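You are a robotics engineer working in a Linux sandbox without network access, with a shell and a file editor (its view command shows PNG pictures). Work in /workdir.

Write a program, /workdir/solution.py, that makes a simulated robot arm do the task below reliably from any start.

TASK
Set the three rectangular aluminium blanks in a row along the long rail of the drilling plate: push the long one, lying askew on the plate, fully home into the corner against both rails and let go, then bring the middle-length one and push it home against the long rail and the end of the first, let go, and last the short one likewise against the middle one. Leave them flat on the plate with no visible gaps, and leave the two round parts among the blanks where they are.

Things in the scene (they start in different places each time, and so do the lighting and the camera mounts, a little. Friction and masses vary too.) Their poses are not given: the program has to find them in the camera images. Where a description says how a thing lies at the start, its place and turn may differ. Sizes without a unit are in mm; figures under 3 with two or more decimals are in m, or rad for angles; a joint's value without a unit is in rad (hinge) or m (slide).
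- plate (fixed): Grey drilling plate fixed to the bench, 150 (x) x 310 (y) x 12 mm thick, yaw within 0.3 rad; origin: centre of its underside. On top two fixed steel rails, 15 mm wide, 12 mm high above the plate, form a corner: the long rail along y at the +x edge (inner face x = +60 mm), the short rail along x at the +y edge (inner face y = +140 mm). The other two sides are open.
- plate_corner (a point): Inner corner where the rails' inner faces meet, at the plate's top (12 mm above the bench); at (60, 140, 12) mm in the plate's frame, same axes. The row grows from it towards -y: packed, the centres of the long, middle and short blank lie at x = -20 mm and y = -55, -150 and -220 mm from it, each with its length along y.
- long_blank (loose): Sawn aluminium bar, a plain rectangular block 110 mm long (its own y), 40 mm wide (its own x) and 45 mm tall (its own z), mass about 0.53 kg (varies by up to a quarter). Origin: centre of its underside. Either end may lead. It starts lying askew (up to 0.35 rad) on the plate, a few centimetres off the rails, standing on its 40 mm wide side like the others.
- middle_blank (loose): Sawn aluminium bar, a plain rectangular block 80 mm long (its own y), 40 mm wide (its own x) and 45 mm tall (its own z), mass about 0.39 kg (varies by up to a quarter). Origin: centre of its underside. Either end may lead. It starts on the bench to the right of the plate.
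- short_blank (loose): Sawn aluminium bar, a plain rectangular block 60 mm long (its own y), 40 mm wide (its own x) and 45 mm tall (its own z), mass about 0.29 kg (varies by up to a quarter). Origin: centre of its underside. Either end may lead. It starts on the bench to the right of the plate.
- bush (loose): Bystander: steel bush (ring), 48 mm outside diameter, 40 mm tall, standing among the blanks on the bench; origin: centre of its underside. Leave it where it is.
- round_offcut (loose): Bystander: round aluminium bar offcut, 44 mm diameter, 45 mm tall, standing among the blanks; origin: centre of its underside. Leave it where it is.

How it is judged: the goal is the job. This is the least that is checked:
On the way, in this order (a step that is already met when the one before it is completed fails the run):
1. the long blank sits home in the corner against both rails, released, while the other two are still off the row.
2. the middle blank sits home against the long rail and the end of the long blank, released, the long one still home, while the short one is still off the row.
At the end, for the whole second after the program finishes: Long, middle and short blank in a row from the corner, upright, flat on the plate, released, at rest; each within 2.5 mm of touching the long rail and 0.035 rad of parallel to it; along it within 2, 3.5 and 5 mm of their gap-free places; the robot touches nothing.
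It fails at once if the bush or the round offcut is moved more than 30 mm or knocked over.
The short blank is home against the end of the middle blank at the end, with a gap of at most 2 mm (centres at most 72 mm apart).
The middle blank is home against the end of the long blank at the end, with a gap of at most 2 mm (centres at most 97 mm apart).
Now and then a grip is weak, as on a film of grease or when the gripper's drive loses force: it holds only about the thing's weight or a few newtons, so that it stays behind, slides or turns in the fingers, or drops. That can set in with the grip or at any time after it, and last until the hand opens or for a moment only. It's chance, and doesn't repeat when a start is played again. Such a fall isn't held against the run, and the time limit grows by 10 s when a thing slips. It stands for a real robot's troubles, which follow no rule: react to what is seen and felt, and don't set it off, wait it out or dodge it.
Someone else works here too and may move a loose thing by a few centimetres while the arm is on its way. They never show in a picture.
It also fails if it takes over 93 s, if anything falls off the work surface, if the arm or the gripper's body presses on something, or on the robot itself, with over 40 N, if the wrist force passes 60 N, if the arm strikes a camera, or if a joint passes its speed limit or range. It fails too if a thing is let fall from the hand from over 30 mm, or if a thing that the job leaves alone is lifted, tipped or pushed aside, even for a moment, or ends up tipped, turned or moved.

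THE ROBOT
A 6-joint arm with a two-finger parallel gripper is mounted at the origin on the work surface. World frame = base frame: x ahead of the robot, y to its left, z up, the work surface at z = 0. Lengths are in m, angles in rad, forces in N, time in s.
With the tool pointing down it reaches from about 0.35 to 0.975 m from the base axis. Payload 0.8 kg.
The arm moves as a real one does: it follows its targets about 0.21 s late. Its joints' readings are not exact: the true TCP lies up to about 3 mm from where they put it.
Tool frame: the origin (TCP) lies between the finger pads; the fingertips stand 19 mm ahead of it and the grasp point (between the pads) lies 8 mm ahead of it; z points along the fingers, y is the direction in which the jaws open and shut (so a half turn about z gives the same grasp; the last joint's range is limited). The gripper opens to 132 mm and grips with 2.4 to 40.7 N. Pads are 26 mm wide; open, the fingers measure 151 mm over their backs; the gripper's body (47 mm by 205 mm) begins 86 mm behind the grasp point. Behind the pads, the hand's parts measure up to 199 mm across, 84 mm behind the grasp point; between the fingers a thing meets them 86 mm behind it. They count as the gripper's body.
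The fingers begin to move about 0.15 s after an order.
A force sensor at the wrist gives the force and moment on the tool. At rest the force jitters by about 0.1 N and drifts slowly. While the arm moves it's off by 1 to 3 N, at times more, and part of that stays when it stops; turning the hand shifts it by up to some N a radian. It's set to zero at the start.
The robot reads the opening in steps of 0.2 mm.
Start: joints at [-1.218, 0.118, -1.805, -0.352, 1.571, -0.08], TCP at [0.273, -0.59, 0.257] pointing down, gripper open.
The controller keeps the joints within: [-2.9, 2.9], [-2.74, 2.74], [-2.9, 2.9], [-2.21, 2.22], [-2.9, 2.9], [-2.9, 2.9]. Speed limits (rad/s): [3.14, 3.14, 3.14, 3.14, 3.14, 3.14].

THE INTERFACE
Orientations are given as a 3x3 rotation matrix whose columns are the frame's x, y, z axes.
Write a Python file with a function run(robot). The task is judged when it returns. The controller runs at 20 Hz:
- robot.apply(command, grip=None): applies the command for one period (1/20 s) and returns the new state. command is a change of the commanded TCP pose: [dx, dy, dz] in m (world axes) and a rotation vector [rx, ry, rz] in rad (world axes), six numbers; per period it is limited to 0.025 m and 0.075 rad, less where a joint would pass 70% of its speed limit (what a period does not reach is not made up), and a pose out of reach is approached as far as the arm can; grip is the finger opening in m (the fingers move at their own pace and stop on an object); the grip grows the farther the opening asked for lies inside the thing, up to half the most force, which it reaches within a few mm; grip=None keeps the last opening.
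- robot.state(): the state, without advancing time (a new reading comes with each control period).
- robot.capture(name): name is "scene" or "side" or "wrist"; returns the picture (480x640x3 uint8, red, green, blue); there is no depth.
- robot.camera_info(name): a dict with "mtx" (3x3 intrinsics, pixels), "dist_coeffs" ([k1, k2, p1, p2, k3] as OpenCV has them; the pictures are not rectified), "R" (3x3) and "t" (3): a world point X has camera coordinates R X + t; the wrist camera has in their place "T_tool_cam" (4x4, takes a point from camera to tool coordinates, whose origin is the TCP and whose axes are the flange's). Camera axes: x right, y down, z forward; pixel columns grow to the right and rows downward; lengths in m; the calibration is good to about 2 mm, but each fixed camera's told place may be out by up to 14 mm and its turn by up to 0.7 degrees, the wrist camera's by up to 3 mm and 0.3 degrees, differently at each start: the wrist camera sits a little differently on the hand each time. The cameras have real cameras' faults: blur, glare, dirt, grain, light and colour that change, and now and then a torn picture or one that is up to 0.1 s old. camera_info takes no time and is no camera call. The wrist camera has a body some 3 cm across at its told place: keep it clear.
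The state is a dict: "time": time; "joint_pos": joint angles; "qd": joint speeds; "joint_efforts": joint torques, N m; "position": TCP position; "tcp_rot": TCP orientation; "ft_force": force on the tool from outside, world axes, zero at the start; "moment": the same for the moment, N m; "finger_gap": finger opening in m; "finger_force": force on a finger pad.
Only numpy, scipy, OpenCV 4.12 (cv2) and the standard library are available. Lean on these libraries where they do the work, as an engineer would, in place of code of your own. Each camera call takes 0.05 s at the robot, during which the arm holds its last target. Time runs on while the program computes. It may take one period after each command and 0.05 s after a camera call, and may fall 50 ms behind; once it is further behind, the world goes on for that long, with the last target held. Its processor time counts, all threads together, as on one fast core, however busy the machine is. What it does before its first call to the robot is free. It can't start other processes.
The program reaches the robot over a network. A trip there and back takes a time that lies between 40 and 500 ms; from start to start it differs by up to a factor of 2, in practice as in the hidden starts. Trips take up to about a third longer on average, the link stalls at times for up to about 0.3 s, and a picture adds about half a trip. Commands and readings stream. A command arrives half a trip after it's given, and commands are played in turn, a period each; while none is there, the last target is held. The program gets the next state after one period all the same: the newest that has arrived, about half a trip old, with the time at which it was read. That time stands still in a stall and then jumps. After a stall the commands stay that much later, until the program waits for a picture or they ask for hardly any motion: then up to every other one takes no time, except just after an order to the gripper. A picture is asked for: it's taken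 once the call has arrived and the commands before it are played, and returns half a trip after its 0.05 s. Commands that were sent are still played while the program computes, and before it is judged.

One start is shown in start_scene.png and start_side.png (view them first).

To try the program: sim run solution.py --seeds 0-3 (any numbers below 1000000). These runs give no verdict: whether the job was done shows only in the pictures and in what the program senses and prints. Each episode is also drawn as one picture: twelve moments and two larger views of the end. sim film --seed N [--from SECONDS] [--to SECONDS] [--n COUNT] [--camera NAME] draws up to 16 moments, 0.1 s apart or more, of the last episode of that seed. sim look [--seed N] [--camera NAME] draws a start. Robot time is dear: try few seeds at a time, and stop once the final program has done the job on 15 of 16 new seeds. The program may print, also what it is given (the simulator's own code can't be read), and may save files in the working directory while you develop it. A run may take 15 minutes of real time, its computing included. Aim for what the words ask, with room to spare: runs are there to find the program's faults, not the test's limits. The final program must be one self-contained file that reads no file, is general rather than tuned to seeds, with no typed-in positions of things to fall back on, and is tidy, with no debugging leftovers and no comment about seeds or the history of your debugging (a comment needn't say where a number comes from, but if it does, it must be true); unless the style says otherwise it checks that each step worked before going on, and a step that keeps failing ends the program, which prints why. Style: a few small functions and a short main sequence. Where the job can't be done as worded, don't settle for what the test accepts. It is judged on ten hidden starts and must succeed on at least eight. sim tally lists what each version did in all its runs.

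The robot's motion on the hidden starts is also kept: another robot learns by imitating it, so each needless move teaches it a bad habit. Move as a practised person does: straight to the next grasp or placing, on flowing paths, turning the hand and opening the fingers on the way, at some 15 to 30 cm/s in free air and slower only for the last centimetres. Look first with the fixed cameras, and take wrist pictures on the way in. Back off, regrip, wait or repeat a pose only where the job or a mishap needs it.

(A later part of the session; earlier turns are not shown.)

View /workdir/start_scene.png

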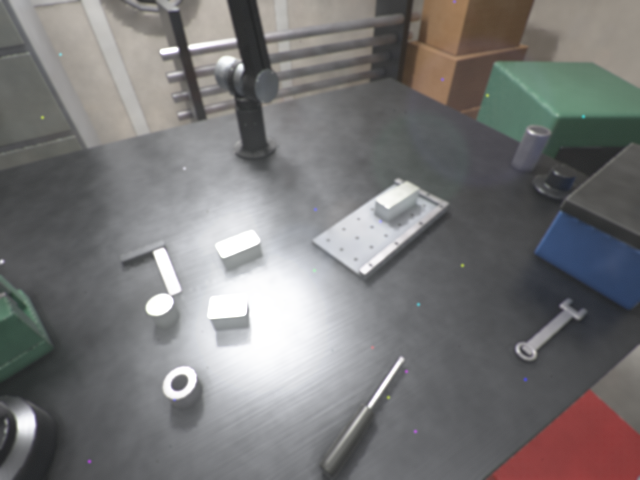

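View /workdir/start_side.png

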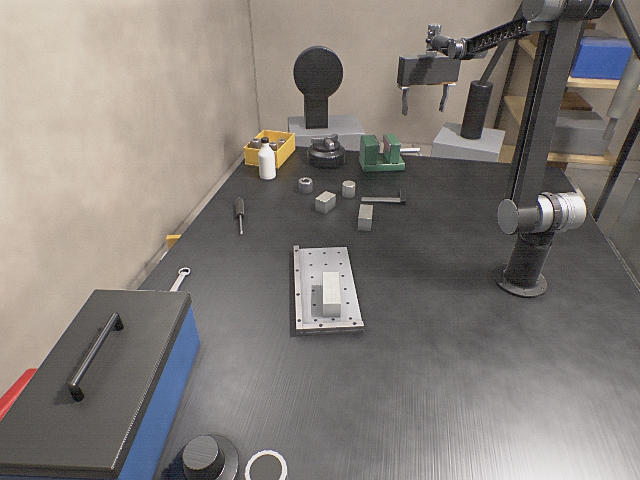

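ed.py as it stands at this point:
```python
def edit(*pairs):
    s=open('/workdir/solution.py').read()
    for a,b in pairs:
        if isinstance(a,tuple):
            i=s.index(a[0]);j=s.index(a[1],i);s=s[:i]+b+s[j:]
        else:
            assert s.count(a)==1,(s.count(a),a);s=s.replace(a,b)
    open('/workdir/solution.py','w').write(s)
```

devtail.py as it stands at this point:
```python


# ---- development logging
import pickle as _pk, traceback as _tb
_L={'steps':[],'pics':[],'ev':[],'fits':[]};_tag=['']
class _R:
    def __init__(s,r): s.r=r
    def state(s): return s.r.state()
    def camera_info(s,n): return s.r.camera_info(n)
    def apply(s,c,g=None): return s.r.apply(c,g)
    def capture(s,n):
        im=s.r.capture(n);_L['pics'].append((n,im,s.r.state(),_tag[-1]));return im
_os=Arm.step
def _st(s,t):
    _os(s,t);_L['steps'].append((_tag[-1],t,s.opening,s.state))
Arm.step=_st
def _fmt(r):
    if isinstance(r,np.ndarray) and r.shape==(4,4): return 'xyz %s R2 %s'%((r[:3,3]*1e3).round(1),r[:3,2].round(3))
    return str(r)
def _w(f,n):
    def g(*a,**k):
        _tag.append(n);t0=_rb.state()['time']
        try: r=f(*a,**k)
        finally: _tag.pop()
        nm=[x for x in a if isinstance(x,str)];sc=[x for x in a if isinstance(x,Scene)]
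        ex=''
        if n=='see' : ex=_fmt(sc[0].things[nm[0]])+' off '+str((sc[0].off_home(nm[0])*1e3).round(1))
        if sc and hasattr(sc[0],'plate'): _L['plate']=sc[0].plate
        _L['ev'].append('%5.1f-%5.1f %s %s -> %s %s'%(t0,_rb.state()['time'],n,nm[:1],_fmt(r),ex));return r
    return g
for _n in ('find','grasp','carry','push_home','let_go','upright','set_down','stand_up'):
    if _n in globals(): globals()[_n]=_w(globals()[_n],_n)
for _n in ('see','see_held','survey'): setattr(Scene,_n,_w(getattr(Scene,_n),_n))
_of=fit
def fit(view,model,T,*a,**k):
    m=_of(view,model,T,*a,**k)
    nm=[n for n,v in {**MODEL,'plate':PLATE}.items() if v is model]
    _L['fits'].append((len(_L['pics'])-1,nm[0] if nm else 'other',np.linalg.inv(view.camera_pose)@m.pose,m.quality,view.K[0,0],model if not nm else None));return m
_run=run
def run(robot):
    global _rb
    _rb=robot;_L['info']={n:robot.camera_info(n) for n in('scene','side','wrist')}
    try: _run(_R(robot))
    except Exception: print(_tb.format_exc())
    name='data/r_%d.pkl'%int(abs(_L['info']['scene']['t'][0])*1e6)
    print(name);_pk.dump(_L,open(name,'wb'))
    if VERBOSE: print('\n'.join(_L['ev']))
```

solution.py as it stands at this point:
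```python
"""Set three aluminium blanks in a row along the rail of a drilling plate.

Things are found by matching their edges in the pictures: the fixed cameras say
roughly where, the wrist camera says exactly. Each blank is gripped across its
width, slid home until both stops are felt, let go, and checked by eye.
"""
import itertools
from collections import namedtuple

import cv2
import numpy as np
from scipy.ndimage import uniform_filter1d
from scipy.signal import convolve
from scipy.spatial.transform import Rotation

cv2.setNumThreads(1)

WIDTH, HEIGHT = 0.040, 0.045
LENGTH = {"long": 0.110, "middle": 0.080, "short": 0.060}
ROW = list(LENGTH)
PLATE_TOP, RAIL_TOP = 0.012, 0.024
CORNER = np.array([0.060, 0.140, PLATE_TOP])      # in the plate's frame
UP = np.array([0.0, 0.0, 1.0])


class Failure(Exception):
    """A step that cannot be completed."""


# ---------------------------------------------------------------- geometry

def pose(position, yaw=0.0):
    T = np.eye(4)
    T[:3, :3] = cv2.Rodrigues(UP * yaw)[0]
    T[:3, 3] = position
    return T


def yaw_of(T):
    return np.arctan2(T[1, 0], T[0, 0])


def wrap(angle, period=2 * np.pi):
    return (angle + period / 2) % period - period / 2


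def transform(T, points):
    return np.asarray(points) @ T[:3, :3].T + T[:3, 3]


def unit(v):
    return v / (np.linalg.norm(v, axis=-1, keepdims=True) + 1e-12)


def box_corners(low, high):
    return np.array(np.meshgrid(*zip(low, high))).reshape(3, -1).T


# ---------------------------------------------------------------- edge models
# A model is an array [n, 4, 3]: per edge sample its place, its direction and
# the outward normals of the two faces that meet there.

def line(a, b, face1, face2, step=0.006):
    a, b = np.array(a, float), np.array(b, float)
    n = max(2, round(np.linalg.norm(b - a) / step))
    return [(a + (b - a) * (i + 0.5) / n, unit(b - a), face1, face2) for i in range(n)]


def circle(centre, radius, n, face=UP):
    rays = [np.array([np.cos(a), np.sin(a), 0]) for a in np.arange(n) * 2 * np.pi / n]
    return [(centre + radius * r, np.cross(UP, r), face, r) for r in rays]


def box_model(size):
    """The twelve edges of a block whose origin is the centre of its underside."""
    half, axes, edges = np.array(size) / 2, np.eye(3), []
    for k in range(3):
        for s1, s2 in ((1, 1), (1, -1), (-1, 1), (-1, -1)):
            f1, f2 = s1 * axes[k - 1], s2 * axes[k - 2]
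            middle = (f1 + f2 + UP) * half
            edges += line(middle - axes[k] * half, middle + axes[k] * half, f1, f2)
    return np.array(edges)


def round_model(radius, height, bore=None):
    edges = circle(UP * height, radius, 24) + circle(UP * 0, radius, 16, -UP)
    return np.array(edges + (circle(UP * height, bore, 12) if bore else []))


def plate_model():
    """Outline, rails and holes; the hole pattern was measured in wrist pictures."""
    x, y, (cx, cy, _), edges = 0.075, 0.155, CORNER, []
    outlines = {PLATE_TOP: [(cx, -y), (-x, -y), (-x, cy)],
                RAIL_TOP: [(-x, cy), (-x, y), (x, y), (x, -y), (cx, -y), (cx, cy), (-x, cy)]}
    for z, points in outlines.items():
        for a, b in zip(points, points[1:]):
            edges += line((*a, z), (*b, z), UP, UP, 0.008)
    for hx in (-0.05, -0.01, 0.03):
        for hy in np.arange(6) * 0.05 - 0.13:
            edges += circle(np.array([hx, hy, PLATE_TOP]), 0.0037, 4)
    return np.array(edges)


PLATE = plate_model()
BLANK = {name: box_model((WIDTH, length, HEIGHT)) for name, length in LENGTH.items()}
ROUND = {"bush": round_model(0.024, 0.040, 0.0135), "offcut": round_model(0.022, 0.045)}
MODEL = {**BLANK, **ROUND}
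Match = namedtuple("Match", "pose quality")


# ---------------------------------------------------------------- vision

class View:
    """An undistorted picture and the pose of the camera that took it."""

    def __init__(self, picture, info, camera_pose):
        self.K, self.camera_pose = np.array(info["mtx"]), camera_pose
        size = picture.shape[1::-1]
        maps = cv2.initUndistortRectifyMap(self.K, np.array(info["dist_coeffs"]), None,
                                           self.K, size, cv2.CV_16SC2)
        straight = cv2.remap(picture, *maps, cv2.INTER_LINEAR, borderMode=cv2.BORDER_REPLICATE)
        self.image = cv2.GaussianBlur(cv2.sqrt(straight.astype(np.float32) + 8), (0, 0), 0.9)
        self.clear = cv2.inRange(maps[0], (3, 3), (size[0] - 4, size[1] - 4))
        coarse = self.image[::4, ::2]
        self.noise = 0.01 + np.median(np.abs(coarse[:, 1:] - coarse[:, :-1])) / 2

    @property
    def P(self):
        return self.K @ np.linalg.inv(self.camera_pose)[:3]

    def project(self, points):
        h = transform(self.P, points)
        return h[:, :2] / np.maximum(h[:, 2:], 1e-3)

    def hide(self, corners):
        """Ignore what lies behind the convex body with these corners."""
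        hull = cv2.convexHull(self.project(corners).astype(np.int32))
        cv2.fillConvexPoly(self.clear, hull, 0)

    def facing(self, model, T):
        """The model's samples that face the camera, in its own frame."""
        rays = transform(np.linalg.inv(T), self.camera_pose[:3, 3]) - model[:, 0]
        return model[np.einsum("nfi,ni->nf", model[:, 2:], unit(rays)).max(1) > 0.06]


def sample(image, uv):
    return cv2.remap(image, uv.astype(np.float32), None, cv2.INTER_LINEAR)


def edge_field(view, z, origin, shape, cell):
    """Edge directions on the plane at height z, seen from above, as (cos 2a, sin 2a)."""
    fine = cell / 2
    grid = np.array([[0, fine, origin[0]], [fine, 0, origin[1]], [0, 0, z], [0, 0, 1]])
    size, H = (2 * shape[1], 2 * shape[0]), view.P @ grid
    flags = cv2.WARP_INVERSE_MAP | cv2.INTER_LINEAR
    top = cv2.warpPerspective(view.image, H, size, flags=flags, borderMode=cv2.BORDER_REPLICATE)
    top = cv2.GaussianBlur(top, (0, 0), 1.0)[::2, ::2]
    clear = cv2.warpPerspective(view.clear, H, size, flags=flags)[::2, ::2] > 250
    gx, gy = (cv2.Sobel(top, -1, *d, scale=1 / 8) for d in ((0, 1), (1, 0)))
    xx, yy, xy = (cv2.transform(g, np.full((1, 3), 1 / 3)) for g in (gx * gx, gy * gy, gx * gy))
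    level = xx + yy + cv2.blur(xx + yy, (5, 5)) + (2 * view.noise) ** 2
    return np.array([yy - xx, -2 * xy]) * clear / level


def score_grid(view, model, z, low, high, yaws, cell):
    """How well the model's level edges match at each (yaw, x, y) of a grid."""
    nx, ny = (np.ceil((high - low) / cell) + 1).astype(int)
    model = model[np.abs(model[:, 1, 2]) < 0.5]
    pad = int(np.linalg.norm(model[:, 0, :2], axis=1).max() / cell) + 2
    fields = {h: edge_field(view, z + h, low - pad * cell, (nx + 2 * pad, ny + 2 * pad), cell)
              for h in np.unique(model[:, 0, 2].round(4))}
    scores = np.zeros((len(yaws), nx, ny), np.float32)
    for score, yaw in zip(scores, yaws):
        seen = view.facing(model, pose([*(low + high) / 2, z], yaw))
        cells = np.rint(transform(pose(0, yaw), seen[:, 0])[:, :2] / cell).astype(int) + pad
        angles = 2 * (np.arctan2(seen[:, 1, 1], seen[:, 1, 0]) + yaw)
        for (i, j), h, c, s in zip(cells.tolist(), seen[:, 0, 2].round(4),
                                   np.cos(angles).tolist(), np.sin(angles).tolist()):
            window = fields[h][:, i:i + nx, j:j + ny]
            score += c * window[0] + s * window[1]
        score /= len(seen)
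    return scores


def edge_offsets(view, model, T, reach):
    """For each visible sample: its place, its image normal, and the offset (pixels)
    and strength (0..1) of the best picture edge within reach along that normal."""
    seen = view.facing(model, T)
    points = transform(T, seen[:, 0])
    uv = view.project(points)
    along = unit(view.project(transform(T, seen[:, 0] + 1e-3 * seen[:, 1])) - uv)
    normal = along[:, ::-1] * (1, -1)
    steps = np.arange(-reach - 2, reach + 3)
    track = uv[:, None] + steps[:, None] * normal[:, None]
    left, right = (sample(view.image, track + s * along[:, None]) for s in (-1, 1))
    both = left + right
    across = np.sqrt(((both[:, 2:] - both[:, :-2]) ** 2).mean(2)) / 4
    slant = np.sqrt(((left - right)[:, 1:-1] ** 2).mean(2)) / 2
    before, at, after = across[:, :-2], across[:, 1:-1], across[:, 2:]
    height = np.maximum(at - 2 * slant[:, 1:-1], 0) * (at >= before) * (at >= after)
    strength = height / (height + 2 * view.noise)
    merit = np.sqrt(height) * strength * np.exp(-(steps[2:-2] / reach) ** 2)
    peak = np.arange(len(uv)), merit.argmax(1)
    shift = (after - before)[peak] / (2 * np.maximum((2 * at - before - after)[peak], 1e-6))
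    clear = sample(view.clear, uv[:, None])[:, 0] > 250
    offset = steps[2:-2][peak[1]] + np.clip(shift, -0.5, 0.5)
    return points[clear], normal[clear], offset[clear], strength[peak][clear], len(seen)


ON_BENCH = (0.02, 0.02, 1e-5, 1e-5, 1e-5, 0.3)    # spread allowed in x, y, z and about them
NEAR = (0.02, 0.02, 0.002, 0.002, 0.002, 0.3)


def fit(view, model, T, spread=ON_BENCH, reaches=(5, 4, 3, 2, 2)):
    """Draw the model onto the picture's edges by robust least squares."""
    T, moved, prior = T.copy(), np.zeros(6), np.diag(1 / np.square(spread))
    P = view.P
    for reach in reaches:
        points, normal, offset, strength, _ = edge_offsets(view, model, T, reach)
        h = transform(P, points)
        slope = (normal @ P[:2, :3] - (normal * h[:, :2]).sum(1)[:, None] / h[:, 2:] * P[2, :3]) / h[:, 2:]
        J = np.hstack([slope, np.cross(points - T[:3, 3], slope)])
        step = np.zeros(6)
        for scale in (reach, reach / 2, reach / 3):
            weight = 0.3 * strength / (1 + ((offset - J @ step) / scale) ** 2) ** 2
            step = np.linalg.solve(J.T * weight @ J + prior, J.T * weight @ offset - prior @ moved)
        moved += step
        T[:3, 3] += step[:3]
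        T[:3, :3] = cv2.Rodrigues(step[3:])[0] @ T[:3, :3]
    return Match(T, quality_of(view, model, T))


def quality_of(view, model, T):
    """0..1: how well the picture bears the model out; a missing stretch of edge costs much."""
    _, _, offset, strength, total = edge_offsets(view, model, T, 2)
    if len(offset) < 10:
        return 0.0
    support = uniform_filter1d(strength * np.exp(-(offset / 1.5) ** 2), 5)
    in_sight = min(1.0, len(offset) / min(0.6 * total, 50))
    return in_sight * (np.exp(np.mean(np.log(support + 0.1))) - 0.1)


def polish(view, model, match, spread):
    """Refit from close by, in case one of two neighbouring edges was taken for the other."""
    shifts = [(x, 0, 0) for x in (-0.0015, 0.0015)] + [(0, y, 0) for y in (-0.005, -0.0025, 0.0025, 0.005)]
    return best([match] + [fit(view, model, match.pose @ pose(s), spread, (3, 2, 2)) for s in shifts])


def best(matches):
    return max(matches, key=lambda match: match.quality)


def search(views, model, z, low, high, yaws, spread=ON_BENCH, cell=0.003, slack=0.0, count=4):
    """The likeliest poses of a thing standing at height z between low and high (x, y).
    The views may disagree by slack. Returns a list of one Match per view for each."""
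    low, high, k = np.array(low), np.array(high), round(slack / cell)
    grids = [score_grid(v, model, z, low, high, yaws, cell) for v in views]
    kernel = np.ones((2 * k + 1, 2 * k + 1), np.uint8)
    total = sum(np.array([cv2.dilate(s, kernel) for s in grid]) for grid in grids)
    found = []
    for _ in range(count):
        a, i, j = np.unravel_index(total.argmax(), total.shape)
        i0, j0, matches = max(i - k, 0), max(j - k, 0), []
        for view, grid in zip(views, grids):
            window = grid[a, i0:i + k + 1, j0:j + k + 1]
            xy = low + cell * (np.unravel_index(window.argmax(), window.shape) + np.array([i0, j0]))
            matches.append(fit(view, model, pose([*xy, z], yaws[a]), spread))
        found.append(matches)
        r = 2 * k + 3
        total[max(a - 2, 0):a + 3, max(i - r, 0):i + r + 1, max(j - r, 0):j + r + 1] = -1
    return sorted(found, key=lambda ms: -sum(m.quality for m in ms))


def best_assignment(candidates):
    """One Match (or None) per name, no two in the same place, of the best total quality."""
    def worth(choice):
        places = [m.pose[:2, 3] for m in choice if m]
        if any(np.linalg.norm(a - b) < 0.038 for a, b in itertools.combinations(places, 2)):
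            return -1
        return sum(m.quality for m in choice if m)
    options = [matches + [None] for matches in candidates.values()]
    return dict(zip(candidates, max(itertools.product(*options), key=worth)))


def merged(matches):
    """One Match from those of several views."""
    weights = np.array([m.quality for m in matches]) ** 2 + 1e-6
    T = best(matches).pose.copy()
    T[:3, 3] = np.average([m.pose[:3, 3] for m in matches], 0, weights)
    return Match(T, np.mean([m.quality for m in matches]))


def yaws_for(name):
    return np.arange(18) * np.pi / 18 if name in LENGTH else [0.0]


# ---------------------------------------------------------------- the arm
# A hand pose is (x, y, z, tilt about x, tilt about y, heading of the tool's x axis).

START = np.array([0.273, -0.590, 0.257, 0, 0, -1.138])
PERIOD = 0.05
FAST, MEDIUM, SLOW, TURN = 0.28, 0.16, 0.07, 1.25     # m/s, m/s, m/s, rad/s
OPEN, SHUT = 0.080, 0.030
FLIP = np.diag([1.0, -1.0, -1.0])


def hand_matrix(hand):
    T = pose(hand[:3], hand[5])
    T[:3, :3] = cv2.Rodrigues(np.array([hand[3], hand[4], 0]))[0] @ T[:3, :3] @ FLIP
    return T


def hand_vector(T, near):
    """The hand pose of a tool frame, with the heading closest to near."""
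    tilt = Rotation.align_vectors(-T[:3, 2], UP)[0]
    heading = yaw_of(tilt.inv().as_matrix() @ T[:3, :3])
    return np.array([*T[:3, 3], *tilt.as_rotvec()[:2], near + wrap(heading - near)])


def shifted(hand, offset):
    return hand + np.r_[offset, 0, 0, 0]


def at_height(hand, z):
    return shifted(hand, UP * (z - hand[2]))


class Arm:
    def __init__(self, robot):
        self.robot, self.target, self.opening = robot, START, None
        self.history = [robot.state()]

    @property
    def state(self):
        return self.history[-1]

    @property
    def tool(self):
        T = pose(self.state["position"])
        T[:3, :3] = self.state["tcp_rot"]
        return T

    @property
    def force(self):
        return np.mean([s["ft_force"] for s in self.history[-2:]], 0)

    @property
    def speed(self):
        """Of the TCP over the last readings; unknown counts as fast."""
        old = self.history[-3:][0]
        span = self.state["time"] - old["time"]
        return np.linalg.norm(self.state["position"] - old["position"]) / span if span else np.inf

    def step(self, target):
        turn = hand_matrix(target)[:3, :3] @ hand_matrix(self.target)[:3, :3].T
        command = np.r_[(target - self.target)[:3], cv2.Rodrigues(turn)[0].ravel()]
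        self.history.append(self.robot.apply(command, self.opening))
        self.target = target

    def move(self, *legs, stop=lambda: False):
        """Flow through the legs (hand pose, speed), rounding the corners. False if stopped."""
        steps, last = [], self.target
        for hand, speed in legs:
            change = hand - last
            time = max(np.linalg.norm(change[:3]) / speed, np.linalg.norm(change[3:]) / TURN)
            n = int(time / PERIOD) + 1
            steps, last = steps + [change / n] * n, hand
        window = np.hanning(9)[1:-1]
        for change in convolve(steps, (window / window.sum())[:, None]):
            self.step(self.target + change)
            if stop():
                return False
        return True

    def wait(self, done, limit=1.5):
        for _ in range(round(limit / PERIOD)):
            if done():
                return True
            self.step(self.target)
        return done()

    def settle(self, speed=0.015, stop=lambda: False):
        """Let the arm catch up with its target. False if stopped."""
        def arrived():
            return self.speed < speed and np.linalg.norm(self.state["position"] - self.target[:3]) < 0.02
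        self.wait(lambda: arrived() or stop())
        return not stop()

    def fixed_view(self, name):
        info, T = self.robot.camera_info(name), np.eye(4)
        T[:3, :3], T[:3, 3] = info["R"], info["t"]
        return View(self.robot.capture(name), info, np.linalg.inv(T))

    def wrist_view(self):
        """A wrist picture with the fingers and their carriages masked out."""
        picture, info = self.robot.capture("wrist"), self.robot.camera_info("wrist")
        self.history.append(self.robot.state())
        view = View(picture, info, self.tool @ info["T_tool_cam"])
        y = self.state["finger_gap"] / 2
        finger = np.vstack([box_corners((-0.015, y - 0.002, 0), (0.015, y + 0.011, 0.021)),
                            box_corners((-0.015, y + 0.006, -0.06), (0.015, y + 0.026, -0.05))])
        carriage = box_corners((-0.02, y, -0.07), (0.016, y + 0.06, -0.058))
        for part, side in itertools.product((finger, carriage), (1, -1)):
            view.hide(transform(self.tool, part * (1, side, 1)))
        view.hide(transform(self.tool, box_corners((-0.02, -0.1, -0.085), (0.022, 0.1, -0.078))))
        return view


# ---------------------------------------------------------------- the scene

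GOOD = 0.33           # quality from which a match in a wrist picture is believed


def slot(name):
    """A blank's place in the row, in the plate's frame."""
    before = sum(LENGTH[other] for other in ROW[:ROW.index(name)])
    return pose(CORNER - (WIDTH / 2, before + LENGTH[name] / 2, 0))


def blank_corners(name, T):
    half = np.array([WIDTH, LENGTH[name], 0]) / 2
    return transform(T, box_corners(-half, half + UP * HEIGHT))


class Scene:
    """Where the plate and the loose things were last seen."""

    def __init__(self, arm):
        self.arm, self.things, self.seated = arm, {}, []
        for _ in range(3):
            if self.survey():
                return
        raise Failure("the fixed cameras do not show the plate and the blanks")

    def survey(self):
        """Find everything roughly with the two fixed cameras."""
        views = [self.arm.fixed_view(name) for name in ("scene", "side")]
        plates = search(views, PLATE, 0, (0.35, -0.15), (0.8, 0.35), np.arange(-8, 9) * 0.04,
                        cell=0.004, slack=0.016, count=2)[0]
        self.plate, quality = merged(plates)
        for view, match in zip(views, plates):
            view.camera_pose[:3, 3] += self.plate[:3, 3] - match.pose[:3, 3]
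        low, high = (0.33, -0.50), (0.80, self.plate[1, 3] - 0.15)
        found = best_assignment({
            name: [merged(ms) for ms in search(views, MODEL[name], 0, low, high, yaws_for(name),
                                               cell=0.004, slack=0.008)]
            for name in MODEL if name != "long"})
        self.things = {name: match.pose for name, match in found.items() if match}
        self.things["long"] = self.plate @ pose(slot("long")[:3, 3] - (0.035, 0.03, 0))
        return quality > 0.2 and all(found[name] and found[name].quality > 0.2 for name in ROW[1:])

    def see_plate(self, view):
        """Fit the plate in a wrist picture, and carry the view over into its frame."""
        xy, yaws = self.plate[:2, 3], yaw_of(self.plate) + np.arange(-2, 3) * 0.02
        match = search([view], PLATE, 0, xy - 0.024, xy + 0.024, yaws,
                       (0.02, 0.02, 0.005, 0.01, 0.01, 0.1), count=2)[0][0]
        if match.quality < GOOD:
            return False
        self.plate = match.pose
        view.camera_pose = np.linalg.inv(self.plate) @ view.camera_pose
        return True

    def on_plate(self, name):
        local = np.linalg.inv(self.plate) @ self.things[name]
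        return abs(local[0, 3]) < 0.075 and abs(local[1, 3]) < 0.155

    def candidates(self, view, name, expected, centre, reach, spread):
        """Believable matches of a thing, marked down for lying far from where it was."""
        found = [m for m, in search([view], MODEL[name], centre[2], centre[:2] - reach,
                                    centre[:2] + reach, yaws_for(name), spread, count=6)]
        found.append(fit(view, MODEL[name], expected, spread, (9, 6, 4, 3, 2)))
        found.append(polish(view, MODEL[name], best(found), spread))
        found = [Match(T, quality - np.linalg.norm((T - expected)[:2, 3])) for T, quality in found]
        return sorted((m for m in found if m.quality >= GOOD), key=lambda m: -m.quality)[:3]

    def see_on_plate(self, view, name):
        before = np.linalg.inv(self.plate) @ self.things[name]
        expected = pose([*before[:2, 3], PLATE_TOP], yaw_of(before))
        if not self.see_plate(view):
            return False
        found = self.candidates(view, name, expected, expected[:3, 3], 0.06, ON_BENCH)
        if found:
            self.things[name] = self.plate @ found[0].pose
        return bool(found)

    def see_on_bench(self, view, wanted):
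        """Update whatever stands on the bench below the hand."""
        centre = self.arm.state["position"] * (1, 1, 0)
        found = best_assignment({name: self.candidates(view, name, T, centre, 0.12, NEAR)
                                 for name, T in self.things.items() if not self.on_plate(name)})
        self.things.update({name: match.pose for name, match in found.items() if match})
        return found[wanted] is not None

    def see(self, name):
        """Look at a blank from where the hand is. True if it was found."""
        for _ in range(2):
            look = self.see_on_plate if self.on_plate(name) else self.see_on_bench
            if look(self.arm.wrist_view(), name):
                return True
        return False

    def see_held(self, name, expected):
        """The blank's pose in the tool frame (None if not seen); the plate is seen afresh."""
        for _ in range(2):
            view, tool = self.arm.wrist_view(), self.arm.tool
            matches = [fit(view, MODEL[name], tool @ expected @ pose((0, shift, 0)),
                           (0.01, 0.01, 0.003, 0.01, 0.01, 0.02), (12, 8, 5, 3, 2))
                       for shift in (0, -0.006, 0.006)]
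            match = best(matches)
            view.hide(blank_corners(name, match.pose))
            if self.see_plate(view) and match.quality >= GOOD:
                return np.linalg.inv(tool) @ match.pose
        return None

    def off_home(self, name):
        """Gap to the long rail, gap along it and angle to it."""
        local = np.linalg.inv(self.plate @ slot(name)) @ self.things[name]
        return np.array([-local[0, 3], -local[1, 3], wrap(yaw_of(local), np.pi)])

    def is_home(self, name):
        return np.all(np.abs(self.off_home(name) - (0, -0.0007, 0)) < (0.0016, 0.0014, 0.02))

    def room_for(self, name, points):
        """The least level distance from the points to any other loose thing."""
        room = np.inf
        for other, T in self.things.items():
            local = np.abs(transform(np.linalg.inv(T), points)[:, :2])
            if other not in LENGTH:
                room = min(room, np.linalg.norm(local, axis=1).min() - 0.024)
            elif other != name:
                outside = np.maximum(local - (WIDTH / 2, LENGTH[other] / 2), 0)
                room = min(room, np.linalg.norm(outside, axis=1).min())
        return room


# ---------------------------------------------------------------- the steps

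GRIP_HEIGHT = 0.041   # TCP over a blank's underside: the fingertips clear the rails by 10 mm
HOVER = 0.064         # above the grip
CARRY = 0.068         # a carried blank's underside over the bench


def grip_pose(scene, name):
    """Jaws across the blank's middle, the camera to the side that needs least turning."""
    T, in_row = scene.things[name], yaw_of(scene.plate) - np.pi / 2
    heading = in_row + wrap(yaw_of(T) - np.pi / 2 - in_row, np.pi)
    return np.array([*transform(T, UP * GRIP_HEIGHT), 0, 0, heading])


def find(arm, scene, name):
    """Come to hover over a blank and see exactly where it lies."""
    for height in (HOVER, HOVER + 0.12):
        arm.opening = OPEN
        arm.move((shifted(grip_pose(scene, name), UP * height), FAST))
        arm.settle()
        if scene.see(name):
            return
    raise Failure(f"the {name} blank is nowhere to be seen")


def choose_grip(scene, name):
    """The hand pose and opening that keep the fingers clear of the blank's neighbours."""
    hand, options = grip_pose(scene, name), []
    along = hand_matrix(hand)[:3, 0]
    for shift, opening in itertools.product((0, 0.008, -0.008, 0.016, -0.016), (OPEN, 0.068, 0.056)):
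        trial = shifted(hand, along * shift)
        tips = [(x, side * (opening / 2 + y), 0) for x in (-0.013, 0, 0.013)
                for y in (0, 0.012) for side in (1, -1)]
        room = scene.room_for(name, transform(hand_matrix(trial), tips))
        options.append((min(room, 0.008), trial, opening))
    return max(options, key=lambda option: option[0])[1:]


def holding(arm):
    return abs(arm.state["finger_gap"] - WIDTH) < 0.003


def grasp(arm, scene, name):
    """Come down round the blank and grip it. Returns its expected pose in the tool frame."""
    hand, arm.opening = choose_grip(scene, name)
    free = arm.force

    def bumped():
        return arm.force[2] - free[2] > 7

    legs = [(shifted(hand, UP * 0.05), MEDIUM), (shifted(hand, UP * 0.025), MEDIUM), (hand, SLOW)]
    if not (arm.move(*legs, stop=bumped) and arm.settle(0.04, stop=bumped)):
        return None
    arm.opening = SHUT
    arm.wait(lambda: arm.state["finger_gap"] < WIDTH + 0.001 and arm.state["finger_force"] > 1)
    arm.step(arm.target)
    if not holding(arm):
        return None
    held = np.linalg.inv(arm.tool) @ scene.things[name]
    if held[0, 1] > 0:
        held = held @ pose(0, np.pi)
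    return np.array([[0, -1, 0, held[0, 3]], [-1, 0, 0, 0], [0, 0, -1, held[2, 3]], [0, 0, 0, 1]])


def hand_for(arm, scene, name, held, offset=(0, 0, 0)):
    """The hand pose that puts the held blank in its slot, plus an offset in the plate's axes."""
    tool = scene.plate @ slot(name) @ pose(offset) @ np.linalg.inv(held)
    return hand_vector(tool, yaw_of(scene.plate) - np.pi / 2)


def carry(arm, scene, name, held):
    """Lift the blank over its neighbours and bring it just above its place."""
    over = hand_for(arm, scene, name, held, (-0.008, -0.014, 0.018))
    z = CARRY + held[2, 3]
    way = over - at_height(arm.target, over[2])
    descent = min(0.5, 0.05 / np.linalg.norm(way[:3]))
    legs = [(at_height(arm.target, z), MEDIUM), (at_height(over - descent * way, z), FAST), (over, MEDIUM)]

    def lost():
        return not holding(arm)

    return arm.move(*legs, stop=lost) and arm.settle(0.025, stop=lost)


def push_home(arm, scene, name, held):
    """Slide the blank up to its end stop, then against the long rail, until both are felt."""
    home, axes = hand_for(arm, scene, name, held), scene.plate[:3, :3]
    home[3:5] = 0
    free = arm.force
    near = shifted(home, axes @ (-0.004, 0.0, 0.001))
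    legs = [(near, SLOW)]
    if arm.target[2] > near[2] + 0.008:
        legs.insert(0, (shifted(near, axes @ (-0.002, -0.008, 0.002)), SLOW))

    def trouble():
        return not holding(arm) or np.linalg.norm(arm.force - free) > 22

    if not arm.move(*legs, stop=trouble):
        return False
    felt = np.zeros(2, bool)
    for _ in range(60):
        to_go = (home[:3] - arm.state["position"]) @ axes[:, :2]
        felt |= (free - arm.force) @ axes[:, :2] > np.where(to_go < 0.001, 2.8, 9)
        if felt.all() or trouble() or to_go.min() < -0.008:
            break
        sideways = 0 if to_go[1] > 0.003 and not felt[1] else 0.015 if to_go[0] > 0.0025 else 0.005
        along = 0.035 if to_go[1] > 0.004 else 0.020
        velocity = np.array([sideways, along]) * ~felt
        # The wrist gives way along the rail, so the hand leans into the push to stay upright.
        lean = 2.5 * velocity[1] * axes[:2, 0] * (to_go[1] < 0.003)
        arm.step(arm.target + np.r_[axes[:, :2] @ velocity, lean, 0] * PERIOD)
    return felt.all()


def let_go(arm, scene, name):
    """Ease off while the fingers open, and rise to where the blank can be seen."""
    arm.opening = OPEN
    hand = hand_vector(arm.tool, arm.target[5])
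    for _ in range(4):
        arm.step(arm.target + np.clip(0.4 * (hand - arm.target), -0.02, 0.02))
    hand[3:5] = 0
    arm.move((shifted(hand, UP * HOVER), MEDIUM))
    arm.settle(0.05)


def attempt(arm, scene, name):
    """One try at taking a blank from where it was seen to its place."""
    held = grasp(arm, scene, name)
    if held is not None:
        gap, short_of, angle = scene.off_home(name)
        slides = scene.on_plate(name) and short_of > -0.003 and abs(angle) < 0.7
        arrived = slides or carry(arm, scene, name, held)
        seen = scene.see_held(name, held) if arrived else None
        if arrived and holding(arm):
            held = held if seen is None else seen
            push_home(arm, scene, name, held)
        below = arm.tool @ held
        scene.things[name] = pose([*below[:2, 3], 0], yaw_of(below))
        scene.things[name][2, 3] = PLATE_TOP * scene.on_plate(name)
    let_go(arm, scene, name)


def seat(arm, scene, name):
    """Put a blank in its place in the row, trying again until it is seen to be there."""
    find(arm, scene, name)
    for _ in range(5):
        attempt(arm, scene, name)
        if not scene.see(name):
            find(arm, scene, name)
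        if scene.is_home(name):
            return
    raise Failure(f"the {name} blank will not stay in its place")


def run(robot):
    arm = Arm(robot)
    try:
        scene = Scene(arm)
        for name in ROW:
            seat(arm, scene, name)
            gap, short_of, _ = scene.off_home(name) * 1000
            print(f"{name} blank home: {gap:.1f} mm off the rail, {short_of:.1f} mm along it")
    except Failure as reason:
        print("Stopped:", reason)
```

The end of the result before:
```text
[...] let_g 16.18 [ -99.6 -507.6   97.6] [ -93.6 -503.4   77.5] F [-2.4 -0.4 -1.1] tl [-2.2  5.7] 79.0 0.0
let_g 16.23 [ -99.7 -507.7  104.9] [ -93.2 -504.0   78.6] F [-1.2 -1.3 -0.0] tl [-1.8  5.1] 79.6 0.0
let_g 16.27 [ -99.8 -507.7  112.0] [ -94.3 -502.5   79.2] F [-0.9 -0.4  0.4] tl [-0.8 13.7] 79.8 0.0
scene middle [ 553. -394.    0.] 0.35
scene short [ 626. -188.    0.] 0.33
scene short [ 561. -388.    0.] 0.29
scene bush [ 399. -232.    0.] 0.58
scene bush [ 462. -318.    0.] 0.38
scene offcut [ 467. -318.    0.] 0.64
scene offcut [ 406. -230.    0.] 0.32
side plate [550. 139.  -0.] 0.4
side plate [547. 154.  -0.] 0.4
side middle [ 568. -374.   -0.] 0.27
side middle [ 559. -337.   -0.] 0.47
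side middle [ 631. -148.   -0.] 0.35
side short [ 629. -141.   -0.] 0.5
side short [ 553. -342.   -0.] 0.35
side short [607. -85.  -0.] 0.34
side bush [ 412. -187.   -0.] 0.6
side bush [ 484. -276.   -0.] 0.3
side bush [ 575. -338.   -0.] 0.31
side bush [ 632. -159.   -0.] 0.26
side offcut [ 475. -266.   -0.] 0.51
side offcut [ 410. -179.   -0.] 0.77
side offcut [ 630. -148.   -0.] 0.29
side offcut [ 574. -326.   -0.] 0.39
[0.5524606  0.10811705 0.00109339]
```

```bash
cd /workdir; python3 - <<'E'
from ed import edit
edit(
("BLANK = {name: box_model((WIDTH, length, HEIGHT)) for name, length in LENGTH.items()}\nROUND = {\"bush\": round_model(0.024, 0.040, 0.0135), \"offcut\": round_model(0.022, 0.045)}\nMODEL = {**BLANK, **ROUND}\n",
 "MODEL = {name: box_model(size) for name, size in UPRIGHT.items()}\nMODEL.update(bush=round_model(0.024, 0.040, 0.0135), offcut=round_model(0.022, 0.045))\n"),
("ROW = list(LENGTH)\n","ROW = list(LENGTH)\nUPRIGHT = {name: (WIDTH, length, HEIGHT) for name, length in LENGTH.items()}\n"),
(("ON_BENCH = (","def fit("),'''# How far a fit may stray from its start: along x, y, z (m) and about them (rad).
FLAT = (0.02, 0.02, 1e-5, 1e-5, 1e-5, 0.3)
NEARLY_FLAT = (0.02, 0.02, 0.002, 0.002, 0.002, 0.3)
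LEANING = (0.02, 0.02, 0.01, 0.2, 0.2, 0.3)
IN_HAND = (0.01, 0.01, 0.003, 0.01, 0.01, 0.02)
CAMERA_ERROR = (0.02, 0.02, 0.005, 0.01, 0.01, 0.1)


'''),
("T, spread=ON_BENCH, reaches","T, spread, reaches"),("yaws, spread=ON_BENCH, cell","yaws, spread=FLAT, cell"),
("np.linalg.norm(change[3:]) / TURN)","np.linalg.norm(change[3:] * (2, 2, 1)) / TURN)"),
(("# ---------------------------------------------------------------- the scene","def run(robot)"),'''# ---------------------------------------------------------------- the scene

GOOD = 0.33           # quality from which a match in a wrist picture is believed


def slot(name):
    """A blank's place in the row, in the plate's frame."""
    before = sum(LENGTH[other] for other in ROW[:ROW.index(name)])
    return pose(CORNER - (WIDTH / 2, before + LENGTH[name] / 2, 0))


def blank_corners(name, T):
    half = np.array([WIDTH, LENGTH[name], 0]) / 2
    return transform(T, box_corners(-half, half + UP * HEIGHT))


def candidates(view, name, expected, centre, reach, spread):
    """Believable matches of a thing, marked down for lying far from where it was."""
    found = [m for m, in search([view], MODEL[name], centre[2], centre[:2] - reach,
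                                centre[:2] + reach, yaws_for(name), spread, count=6)]
    found.append(fit(view, MODEL[name], expected, spread, (9, 6, 4, 3, 2)))
    found.append(polish(view, MODEL[name], best(found), spread))
    found = [Match(T, quality - distance(T, expected)) for T, quality in found]
    return sorted((m for m in found if m.quality >= GOOD), key=lambda m: -m.quality)[:3]


class Scene:
    """Where the plate and the loose things were last seen."""

    def __init__(self, arm):
        self.arm, self.things, self.lying = arm, {}, dict(UPRIGHT)
        self.rough = True         # until the wrist camera has seen the plate
        if not any(self.survey() for _ in range(3)):
            raise Failure("the fixed cameras do not show the plate and the blanks")

    def survey(self):
        """Find everything roughly with the two fixed cameras, aligned on the plate."""
        views = [self.arm.fixed_view(name) for name in ("scene", "side")]
        plates = search(views, PLATE, 0, (0.35, -0.15), (0.8, 0.35), np.arange(-8, 9) * 0.04,
                        cell=0.004, slack=0.024, count=2)[0]
        self.plate, quality = merged(plates)
        for view, match in zip(views, plates):
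            view.camera_pose[:3, 3] += self.plate[:3, 3] - match.pose[:3, 3]
        low, high = (0.33, -0.52), (0.80, self.plate[1, 3] - 0.15)
        found = best_assignment({
            name: [merged(ms) for ms in search(views, MODEL[name], 0, low, high, yaws_for(name),
                                               cell=0.004, slack=0.012)]
            for name in MODEL if name != "long"})
        self.things = {name: match.pose for name, match in found.items() if match}
        # The long blank lies a few centimetres off the rails; the wrist camera will find it.
        self.things["long"] = self.plate @ slot("long") @ pose((-0.04, -0.03, 0))
        return quality > 0.2 and all(found[name] and found[name].quality > 0.2 for name in ROW[1:])

    def see_plate(self, view):
        """Fit the plate in a wrist picture, and carry the view over into its frame."""
        xy, yaws = self.plate[:2, 3], yaw_of(self.plate) + np.arange(-2, 3) * 0.02
        reach = 0.06 if self.rough else 0.018
        match = search([view], PLATE, 0, xy - reach, xy + reach, yaws, CAMERA_ERROR, count=3)[0][0]
        if match.quality < GOOD:
            return False
        if self.rough:
            for T in self.things.values():
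                T[:2, 3] += match.pose[:2, 3] - xy
        self.plate, self.rough = match.pose, False
        view.camera_pose = np.linalg.inv(self.plate) @ view.camera_pose
        return True

    def on_plate(self, name):
        local = np.linalg.inv(self.plate) @ self.things[name]
        return abs(local[0, 3]) < 0.075 and abs(local[1, 3]) < 0.155

    def see_on_plate(self, view, name):
        if not self.see_plate(view):
            return False
        before = np.linalg.inv(self.plate) @ self.things[name]
        expected = pose([*before[:2, 3], PLATE_TOP], yaw_of(before))
        found = candidates(view, name, expected, expected[:3, 3], 0.06, FLAT)
        if found:
            self.things[name] = self.plate @ found[0].pose
        return bool(found)

    def below_hand(self):
        """The middle and half width of the patch of bench that the wrist camera sees."""
        position = self.arm.state["position"]
        return position * (1, 1, 0), 0.05 + 0.7 * position[2]

    def see_on_bench(self, view, wanted):
        """Update whatever stands on the bench below the hand."""
        found = best_assignment({name: candidates(view, name, T, *self.below_hand(), NEARLY_FLAT)
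                                 for name, T in self.things.items() if not self.on_plate(name)})
        self.things.update({name: match.pose for name, match in found.items() if match})
        return found[wanted] is not None

    def see(self, name):
        """Look at an upright blank from where the hand is. True if it was found."""
        look = self.see_on_plate if self.on_plate(name) else self.see_on_bench
        return any(look(self.arm.wrist_view(), name) for _ in range(2))

    def see_fallen(self, name):
        """Look for a blank that may lean on an edge, lie on its side or stand on its end."""
        view, (centre, reach), found = self.arm.wrist_view(), self.below_hand(), []
        others = [T for other, T in self.things.items() if other != name]
        for other in ROW[:ROW.index(name)]:
            view.hide(blank_corners(other, self.things[other]))
        sizes = UPRIGHT[name], (HEIGHT, LENGTH[name], WIDTH), (WIDTH, HEIGHT, LENGTH[name])
        for size, z in itertools.product(sizes, (0, PLATE_TOP)):
            model = box_model(size)
            for flat, in search([view], model, z, centre[:2] - reach, centre[:2] + reach,
                                yaws_for(name), NEARLY_FLAT, count=3):
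                leaning = fit(view, model, flat.pose, LEANING, (12, 9, 6, 4, 3, 2))
                match = best([flat, Match(leaning.pose, leaning.quality - 0.1)])
                if min(distance(match.pose, T) for T in others) > 0.038:
                    found.append((match.quality, size, match.pose))
        quality, size, T = max(found, key=lambda option: option[0], default=(0, None, None))
        if quality < GOOD:
            return False
        self.lying[name], self.things[name] = size, T
        if self.on_plate(name) and self.is_upright(name):
            self.see_on_plate(view, name)
        return True

    def see_held(self, name, expected):
        """The held blank's pose in the tool frame; the plate is seen afresh beside it."""
        view, tool = self.arm.wrist_view(), self.arm.tool
        match = best([fit(view, MODEL[name], tool @ expected @ pose(shift), IN_HAND, (12, 8, 5, 3, 2))
                      for shift in ((0, 0, 0), (0, -0.006, 0), (0, 0.006, 0), (0, 0, -0.008))])
        view.hide(blank_corners(name, match.pose))
        self.see_plate(view)
        return np.linalg.inv(tool) @ match.pose if match.quality >= GOOD else expected

    def off_home(self, name):
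        """Gap to the long rail, gap along it and angle to it."""
        local = np.linalg.inv(self.plate @ slot(name)) @ self.things[name]
        return np.array([-local[0, 3], -local[1, 3], wrap(yaw_of(local), np.pi)])

    def is_upright(self, name):
        return self.lying[name] == UPRIGHT[name] and self.things[name][2, 2] > np.cos(0.05)

    def is_home(self, name):
        gap, short_of, angle = self.off_home(name)
        return self.is_upright(name) and abs(gap) < 0.0015 and -0.003 < short_of < 0.0007 and abs(angle) < 0.022

    def room_for(self, name, hand, opening):
        """The least level distance from the open fingertips to any other loose thing."""
        tips = [(x, side * (opening / 2 + y), 0)
                for x in (-0.013, 0, 0.013) for y in (0, 0.012) for side in (1, -1)]
        room = np.inf
        for other, T in self.things.items():
            local = np.abs(transform(np.linalg.inv(T) @ hand_matrix(hand), tips)[:, :2])
            if other not in LENGTH:
                room = min(room, np.linalg.norm(local, axis=1).min() - 0.024)
            elif other != name:
                outside = np.maximum(local - (WIDTH / 2, LENGTH[other] / 2), 0)
                room = min(room, np.linalg.norm(outside, axis=1).min())
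        return room

    def heading(self, wanted=None):
        """The hand's heading at the row, or the one closest to it that grips like wanted."""
        in_row = yaw_of(self.plate) - np.pi / 2
        return in_row if wanted is None else in_row + wrap(wanted - in_row, np.pi)


# ---------------------------------------------------------------- the steps

GRIP_HEIGHT = 0.041   # TCP over a blank's underside: the fingertips clear the rails by 10 mm
HOVER = 0.064         # above the grip
CARRY = 0.070         # a carried blank's underside over the bench


def grip_pose(scene, name):
    """Jaws across the blank's middle."""
    T = scene.things[name]
    return np.array([*transform(T, UP * GRIP_HEIGHT), 0, 0, scene.heading(yaw_of(T) - np.pi / 2)])


def find(arm, scene, name, fallen=False):
    """Come to hover over a blank and see exactly where it lies; failing that, look from higher."""
    arm.opening = OPEN
    for height in (HOVER + 0.04 * fallen, HOVER + 0.14):
        arm.move((shifted(grip_pose(scene, name), UP * height), FAST))
        arm.settle()
        if scene.see_fallen(name) if fallen else scene.see(name):
            return
    if not scene.see_fallen(name):
        raise Failure(f"the {name} blank is nowhere to be seen")


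def choose_grip(scene, name):
    """The hand pose and opening that keep the fingers clear of the blank's neighbours."""
    hand = grip_pose(scene, name)
    options = [(shifted(hand, hand_matrix(hand)[:3, 0] * shift), opening)
               for shift in (0, 0.008, -0.008, 0.016, -0.016) for opening in (OPEN, 0.068, NARROW)]
    return max(options, key=lambda option: min(scene.room_for(name, *option), 0.009))


def holding(arm, width=WIDTH):
    return abs(arm.state["finger_gap"] - width) < 0.003


def feel_way(arm, *legs):
    """Move down along the legs; False if something is met on the way."""
    free = arm.force

    def bumped():
        return arm.force[2] - free[2] > 7

    return arm.move(*legs, stop=bumped) and arm.settle(0.04, stop=bumped)


def close_on(arm, width):
    arm.opening = width - SQUEEZE
    arm.wait(lambda: arm.state["finger_gap"] < width + 0.001, 1.0)
    arm.step(arm.target)
    return holding(arm, width)


def grasp(arm, scene, name):
    """Come down round the blank and grip it. Returns its pose in the tool frame, or None."""
    hand, arm.opening = choose_grip(scene, name)
    legs = (shifted(hand, UP * 0.055), MEDIUM), (shifted(hand, UP * 0.025), MEDIUM), (hand, SLOW)
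    if not (feel_way(arm, *legs) and close_on(arm, WIDTH)):
        return None
    along, _, down = transform(np.linalg.inv(arm.tool), scene.things[name][:3, 3])
    return np.array([[0, -1, 0, along], [-1, 0, 0, 0], [0, 0, -1, down], [0, 0, 0, 1]])


def hand_for(scene, name, held, offset=(0, 0, 0)):
    """The hand pose that puts the held blank in its slot, plus an offset in the plate's axes."""
    tool = scene.plate @ slot(name) @ pose(offset) @ np.linalg.inv(held)
    return np.array([*tool[:3, 3], 0, 0, scene.heading(yaw_of(tool))])


def can_slide(scene, name):
    """Whether the blank stands on the plate with a free way to its place."""
    gap, short_of, angle = scene.off_home(name)
    return (scene.on_plate(name) and scene.is_upright(name)
            and min(gap, short_of) > -0.006 and abs(angle) < 0.7)


def carry(arm, scene, name, held):
    """Lift the blank over its neighbours and bring it just above its place. False if it is lost."""
    over = hand_for(scene, name, held, (-0.008, -0.014, 0.018))
    z = CARRY + held[2, 3]
    way = over - at_height(arm.target, over[2])
    descent = min(0.5, 0.05 / np.linalg.norm(way[:3]))
    legs = (at_height(arm.target, z), MEDIUM), (at_height(over - descent * way, z), FAST), (over, MEDIUM)

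    def lost():
        return not holding(arm)

    return arm.move(*legs, stop=lost) and arm.settle(0.025, stop=lost)


def push_home(arm, scene, name, held):
    """Slide the blank up to its end stop, then against the long rail, until both are felt."""
    home, axes, free = hand_for(scene, name, held), scene.plate[:3, :2], arm.force
    legs = [(hand_for(scene, name, held, (-0.004, 0, 0.001)), SLOW)]
    if arm.target[2] > home[2] + 0.009:
        legs.insert(0, (hand_for(scene, name, held, (-0.006, -0.008, 0.003)), SLOW))

    def trouble():
        return not holding(arm) or np.linalg.norm(arm.force - free) > 22

    if not arm.move(*legs, stop=trouble):
        return
    felt = np.zeros(2, bool)
    for _ in range(60):
        to_go = (home[:3] - arm.state["position"]) @ axes
        felt |= (free - arm.force) @ axes > np.where(to_go < 0.001, 2.8, 9)
        if felt.all() or trouble() or to_go.min() < -0.008:
            return
        at_end = to_go[1] < 0.003 or felt[1]
        sideways = 0.015 if to_go[0] > 0.0025 else 0.005
        velocity = np.array([sideways * at_end, 0.022]) * ~felt * arm.fresh
        # The wrist gives way along the rail, so the hand leans into the push to stay upright.
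        lean = 2.5 * velocity[1] * at_end * axes[:2, 0]
        arm.step(arm.target + np.r_[axes @ velocity, lean, 0] * PERIOD)


def let_go(arm):
    """Ease off while the fingers open, and rise to where the blank can be seen."""
    arm.opening = OPEN
    hand = hand_vector(arm.tool, arm.target[5])
    for _ in range(4):
        arm.step(arm.target + np.clip(0.4 * (hand - arm.target), -0.012, 0.012))
    hand[3:5] = 0
    arm.move((shifted(hand, UP * HOVER), MEDIUM))
    arm.settle(0.05)


def place(arm, scene, name):
    """Take a blank from where it was seen to its place. False if the grip failed."""
    held = grasp(arm, scene, name)
    if held is None:
        return False
    if can_slide(scene, name) or carry(arm, scene, name, held):
        held = scene.see_held(name, held)
        push_home(arm, scene, name, held)
    left = arm.tool @ held
    scene.things[name] = pose([*left[:2, 3], PLATE_TOP], yaw_of(left))
    if not holding(arm):
        return False
    let_go(arm)
    return True


def stand_up(arm, scene, name):
    """Give a tipped blank a quarter turn about the jaws' axis, which leaves it upright."""
    T, size = scene.things[name], scene.lying[name]
    on_side = size[0] == HEIGHT
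    width, heading = size[on_side], scene.heading(yaw_of(T) + (0 if on_side else np.pi / 2))
    jaw_axis = np.array([-np.sin(heading), np.cos(heading)])

    def slanted(side, height, back=0.016):
        hand = np.array([*T[:3, 3] + UP * height, *jaw_axis * side * np.pi / 4, heading])
        return shifted(hand, -back * hand_matrix(hand)[:3, 2])

    opening = arm.opening = min(width + 0.026, 0.132)
    grip = slanted(-1, size[2] / 2)
    if scene.room_for(name, grip, opening) < 0.004:
        raise Failure(f"the {name} blank has tipped over, with no room to stand it up")
    side = -1
    if feel_way(arm, (shifted(grip, UP * 0.08), MEDIUM), (grip, SLOW)) and close_on(arm, width):
        side = 1
        arm.move((slanted(-1, 0.056), SLOW), (slanted(1, 0.056), SLOW))
        feel_way(arm, (slanted(1, HEIGHT / 2 + 0.001), SLOW))
    arm.opening = opening
    arm.wait(lambda: arm.state["finger_gap"] > width + 0.01, 1.0)
    arm.move((slanted(side, 0.11), MEDIUM))


def recover(arm, scene, name):
    """After a failed grip: get clear, find the blank again, and stand it up if it has tipped."""
    print(f"lost the {name} blank, looking for it again")
    arm.opening = NARROW
    clear = PLATE_TOP + GRIP_HEIGHT + HOVER
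    if arm.target[2] < clear - 0.02:
        arm.move((at_height(arm.target, clear), MEDIUM))
    find(arm, scene, name, fallen=True)
    for other in ROW[:ROW.index(name)]:
        if distance(scene.things[other], scene.things[name]) < 0.1:
            seat(arm, scene, other)


def seat(arm, scene, name):
    """Put a blank in its place in the row, trying again until it is seen to be there."""
    find(arm, scene, name)
    for _ in range(6):
        if scene.is_home(name):
            return
        if scene.lying[name] != UPRIGHT[name]:
            stand_up(arm, scene, name)
            find(arm, scene, name, fallen=True)
        elif not place(arm, scene, name):
            recover(arm, scene, name)
        elif not scene.see(name):
            find(arm, scene, name, fallen=True)
    if not scene.is_home(name):
        raise Failure(f"the {name} blank could not be brought home")


'''),
("OPEN, SHUT = 0.080, 0.030","OPEN, NARROW = 0.080, 0.056                           # finger openings\nSQUEEZE = 0.010                                       # asked for inside a thing, to grip it"),
("def unit(v):",'''def distance(A, B):
    """Between two poses, seen from above."""
    return np.linalg.norm((A - B)[:2, 3])


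def unit(v):'''),
("""        places = [m.pose[:2, 3] for m in choice if m]
        if any(np.linalg.norm(a - b) < 0.038 for""","""        places = [m.pose for m in choice if m]
        if any(distance(a, b) < 0.038 for"""),
("""    @property
    def speed(self):""",'''    @property
    def fresh(self):
        """False while the link stalls."""
        return self.state["time"] > self.history[-2]["time"]

    @property
    def speed(self):'''),
("def best_assignment(candidates):","def best_assignment(matches):"),
("""    options = [matches + [None] for matches in candidates.values()]
    return dict(zip(candidates,""","""    options = [some + [None] for some in matches.values()]
    return dict(zip(matches,"""),
)
E
sed -i "s/'upright','set_down','stand_up'/'recover','stand_up'/; s/('see','see_held','survey')/('see','see_held','survey','see_fallen')/; s/if n=='see' :/if n in('see','see_fallen') :/; s/ex=_fmt(sc\[0\].things\[nm\[0\]\])+/ex=str(sc[0].lying[nm[0]])*(n!='see')+_fmt(sc[0].things[nm[0]])+/" devtail.py
cat > tsurvey.py <<'E'
import glob,pickle,time,numpy as np,solution as S
class F:
    def __init__(s,L): s.L=L
    def state(s): return {}
    def capture(s,n): return [p[1] for p in s.L['pics'] if p[0]==n][0]
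    def camera_info(s,n): return s.L['info'][n]
oba=S.best_assignment;last={}
def ba(m):
    r=oba(m);last['r']=r;return r
S.best_assignment=ba
import re
for f in sorted(glob.glob('data/r_*.pkl')):
    L=pickle.load(open(f,'rb'));t=time.process_time()
    sc=S.Scene(S.Arm(F(L)));t=time.process_time()-t
    d=(L['plate']-sc.plate)[:2,3];o=f"{f[7:13]} {t:.2f}s plate err {(d*1e3).round()} yaw {S.yaw_of(L['plate'])-S.yaw_of(sc.plate):.3f}"
    for n in('middle','short'):
        e=[x for x in L['ev'] if f"see ['{n}'] -> True" in x]
        if e:
            p=np.array(re.search(r'xyz \[(.*?)\]',e[0]).group(1).split(),float)[:2]
            o+=f" {n} {(p-(sc.things[n][:2,3]+d)*1e3).round()} q{last['r'][n].quality:.2f}"
    print(o,[round(last['r'][n].quality,2) if last['r'][n] else None for n in('bush','offcut')])
E
python3 tsurvey.py
```

```text
204059 0.52s plate err [ 2. 11.] yaw -0.008 middle [ 6. 18.] q0.53 short [0. 6.] q0.43 [np.float64(0.44), np.float64(0.5)]
206613 0.43s plate err [-7.  7.] yaw -0.016 middle [-5. -2.] q0.47 short [-4.  1.] q0.56 [np.float64(0.63), np.float64(0.56)]
222307 0.65s plate err [ -4. -11.] yaw -0.006 middle [ 17. -15.] q0.44 short [-5. -8.] q0.49 [np.float64(0.59), np.float64(0.61)]
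233764 0.44s plate err [-2. -0.] yaw -0.006 middle [-15.  31.] q0.49 short [-1.  3.] q0.52 [np.float64(0.58), np.float64(0.64)]
237252 0.47s plate err [10. -9.] yaw -0.008 middle [-4. -9.] q0.30 short [ -2. -10.] q0.34 [np.float64(0.44), np.float64(0.52)]
238774 0.42s plate err [ 10. -24.] yaw 0.002 middle [-2. -3.] q0.49 short [-0.  0.] q0.43 [np.float64(0.58), np.float64(0.47)]
253502 0.45s plate err [ 3. -5.] yaw -0.007 middle [-3. -8.] q0.42 short [-2. -5.] q0.40 [np.float64(0.57), np.float64(0.61)]
261328 0.45s plate err [ 2. -8.] yaw -0.010 middle [-3. -0.] q0.53 short [-3.  1.] q0.54 [np.float64(0.56), np.float64(0.58)]
264430 0.70s plate err [  6. -36.] yaw -0.028 middle [-24. -23.] q0.41 short [-1. -6.] q0.42 [np.float64(0.6), np.float64(0.58)]
265868 0.51s plate err [ 1. -6.] yaw -0.001 middle [-0.  6.] q0.45 short [0. 2.] q0.40 [np.float64(0.6), np.float64(0.53)]
274041 0.43s plate err [ 5. -1.] yaw -0.001 middle [-2. -4.] q0.43 short [-2. -6.] q0.34 [np.float64(0.58), np.float64(0.55)]
286152 0.51s plate err [  7. -20.] yaw -0.002 middle [-1. -7.] q0.48 short [-6. -4.] q0.42 [np.float64(0.59), np.float64(0.54)]
```

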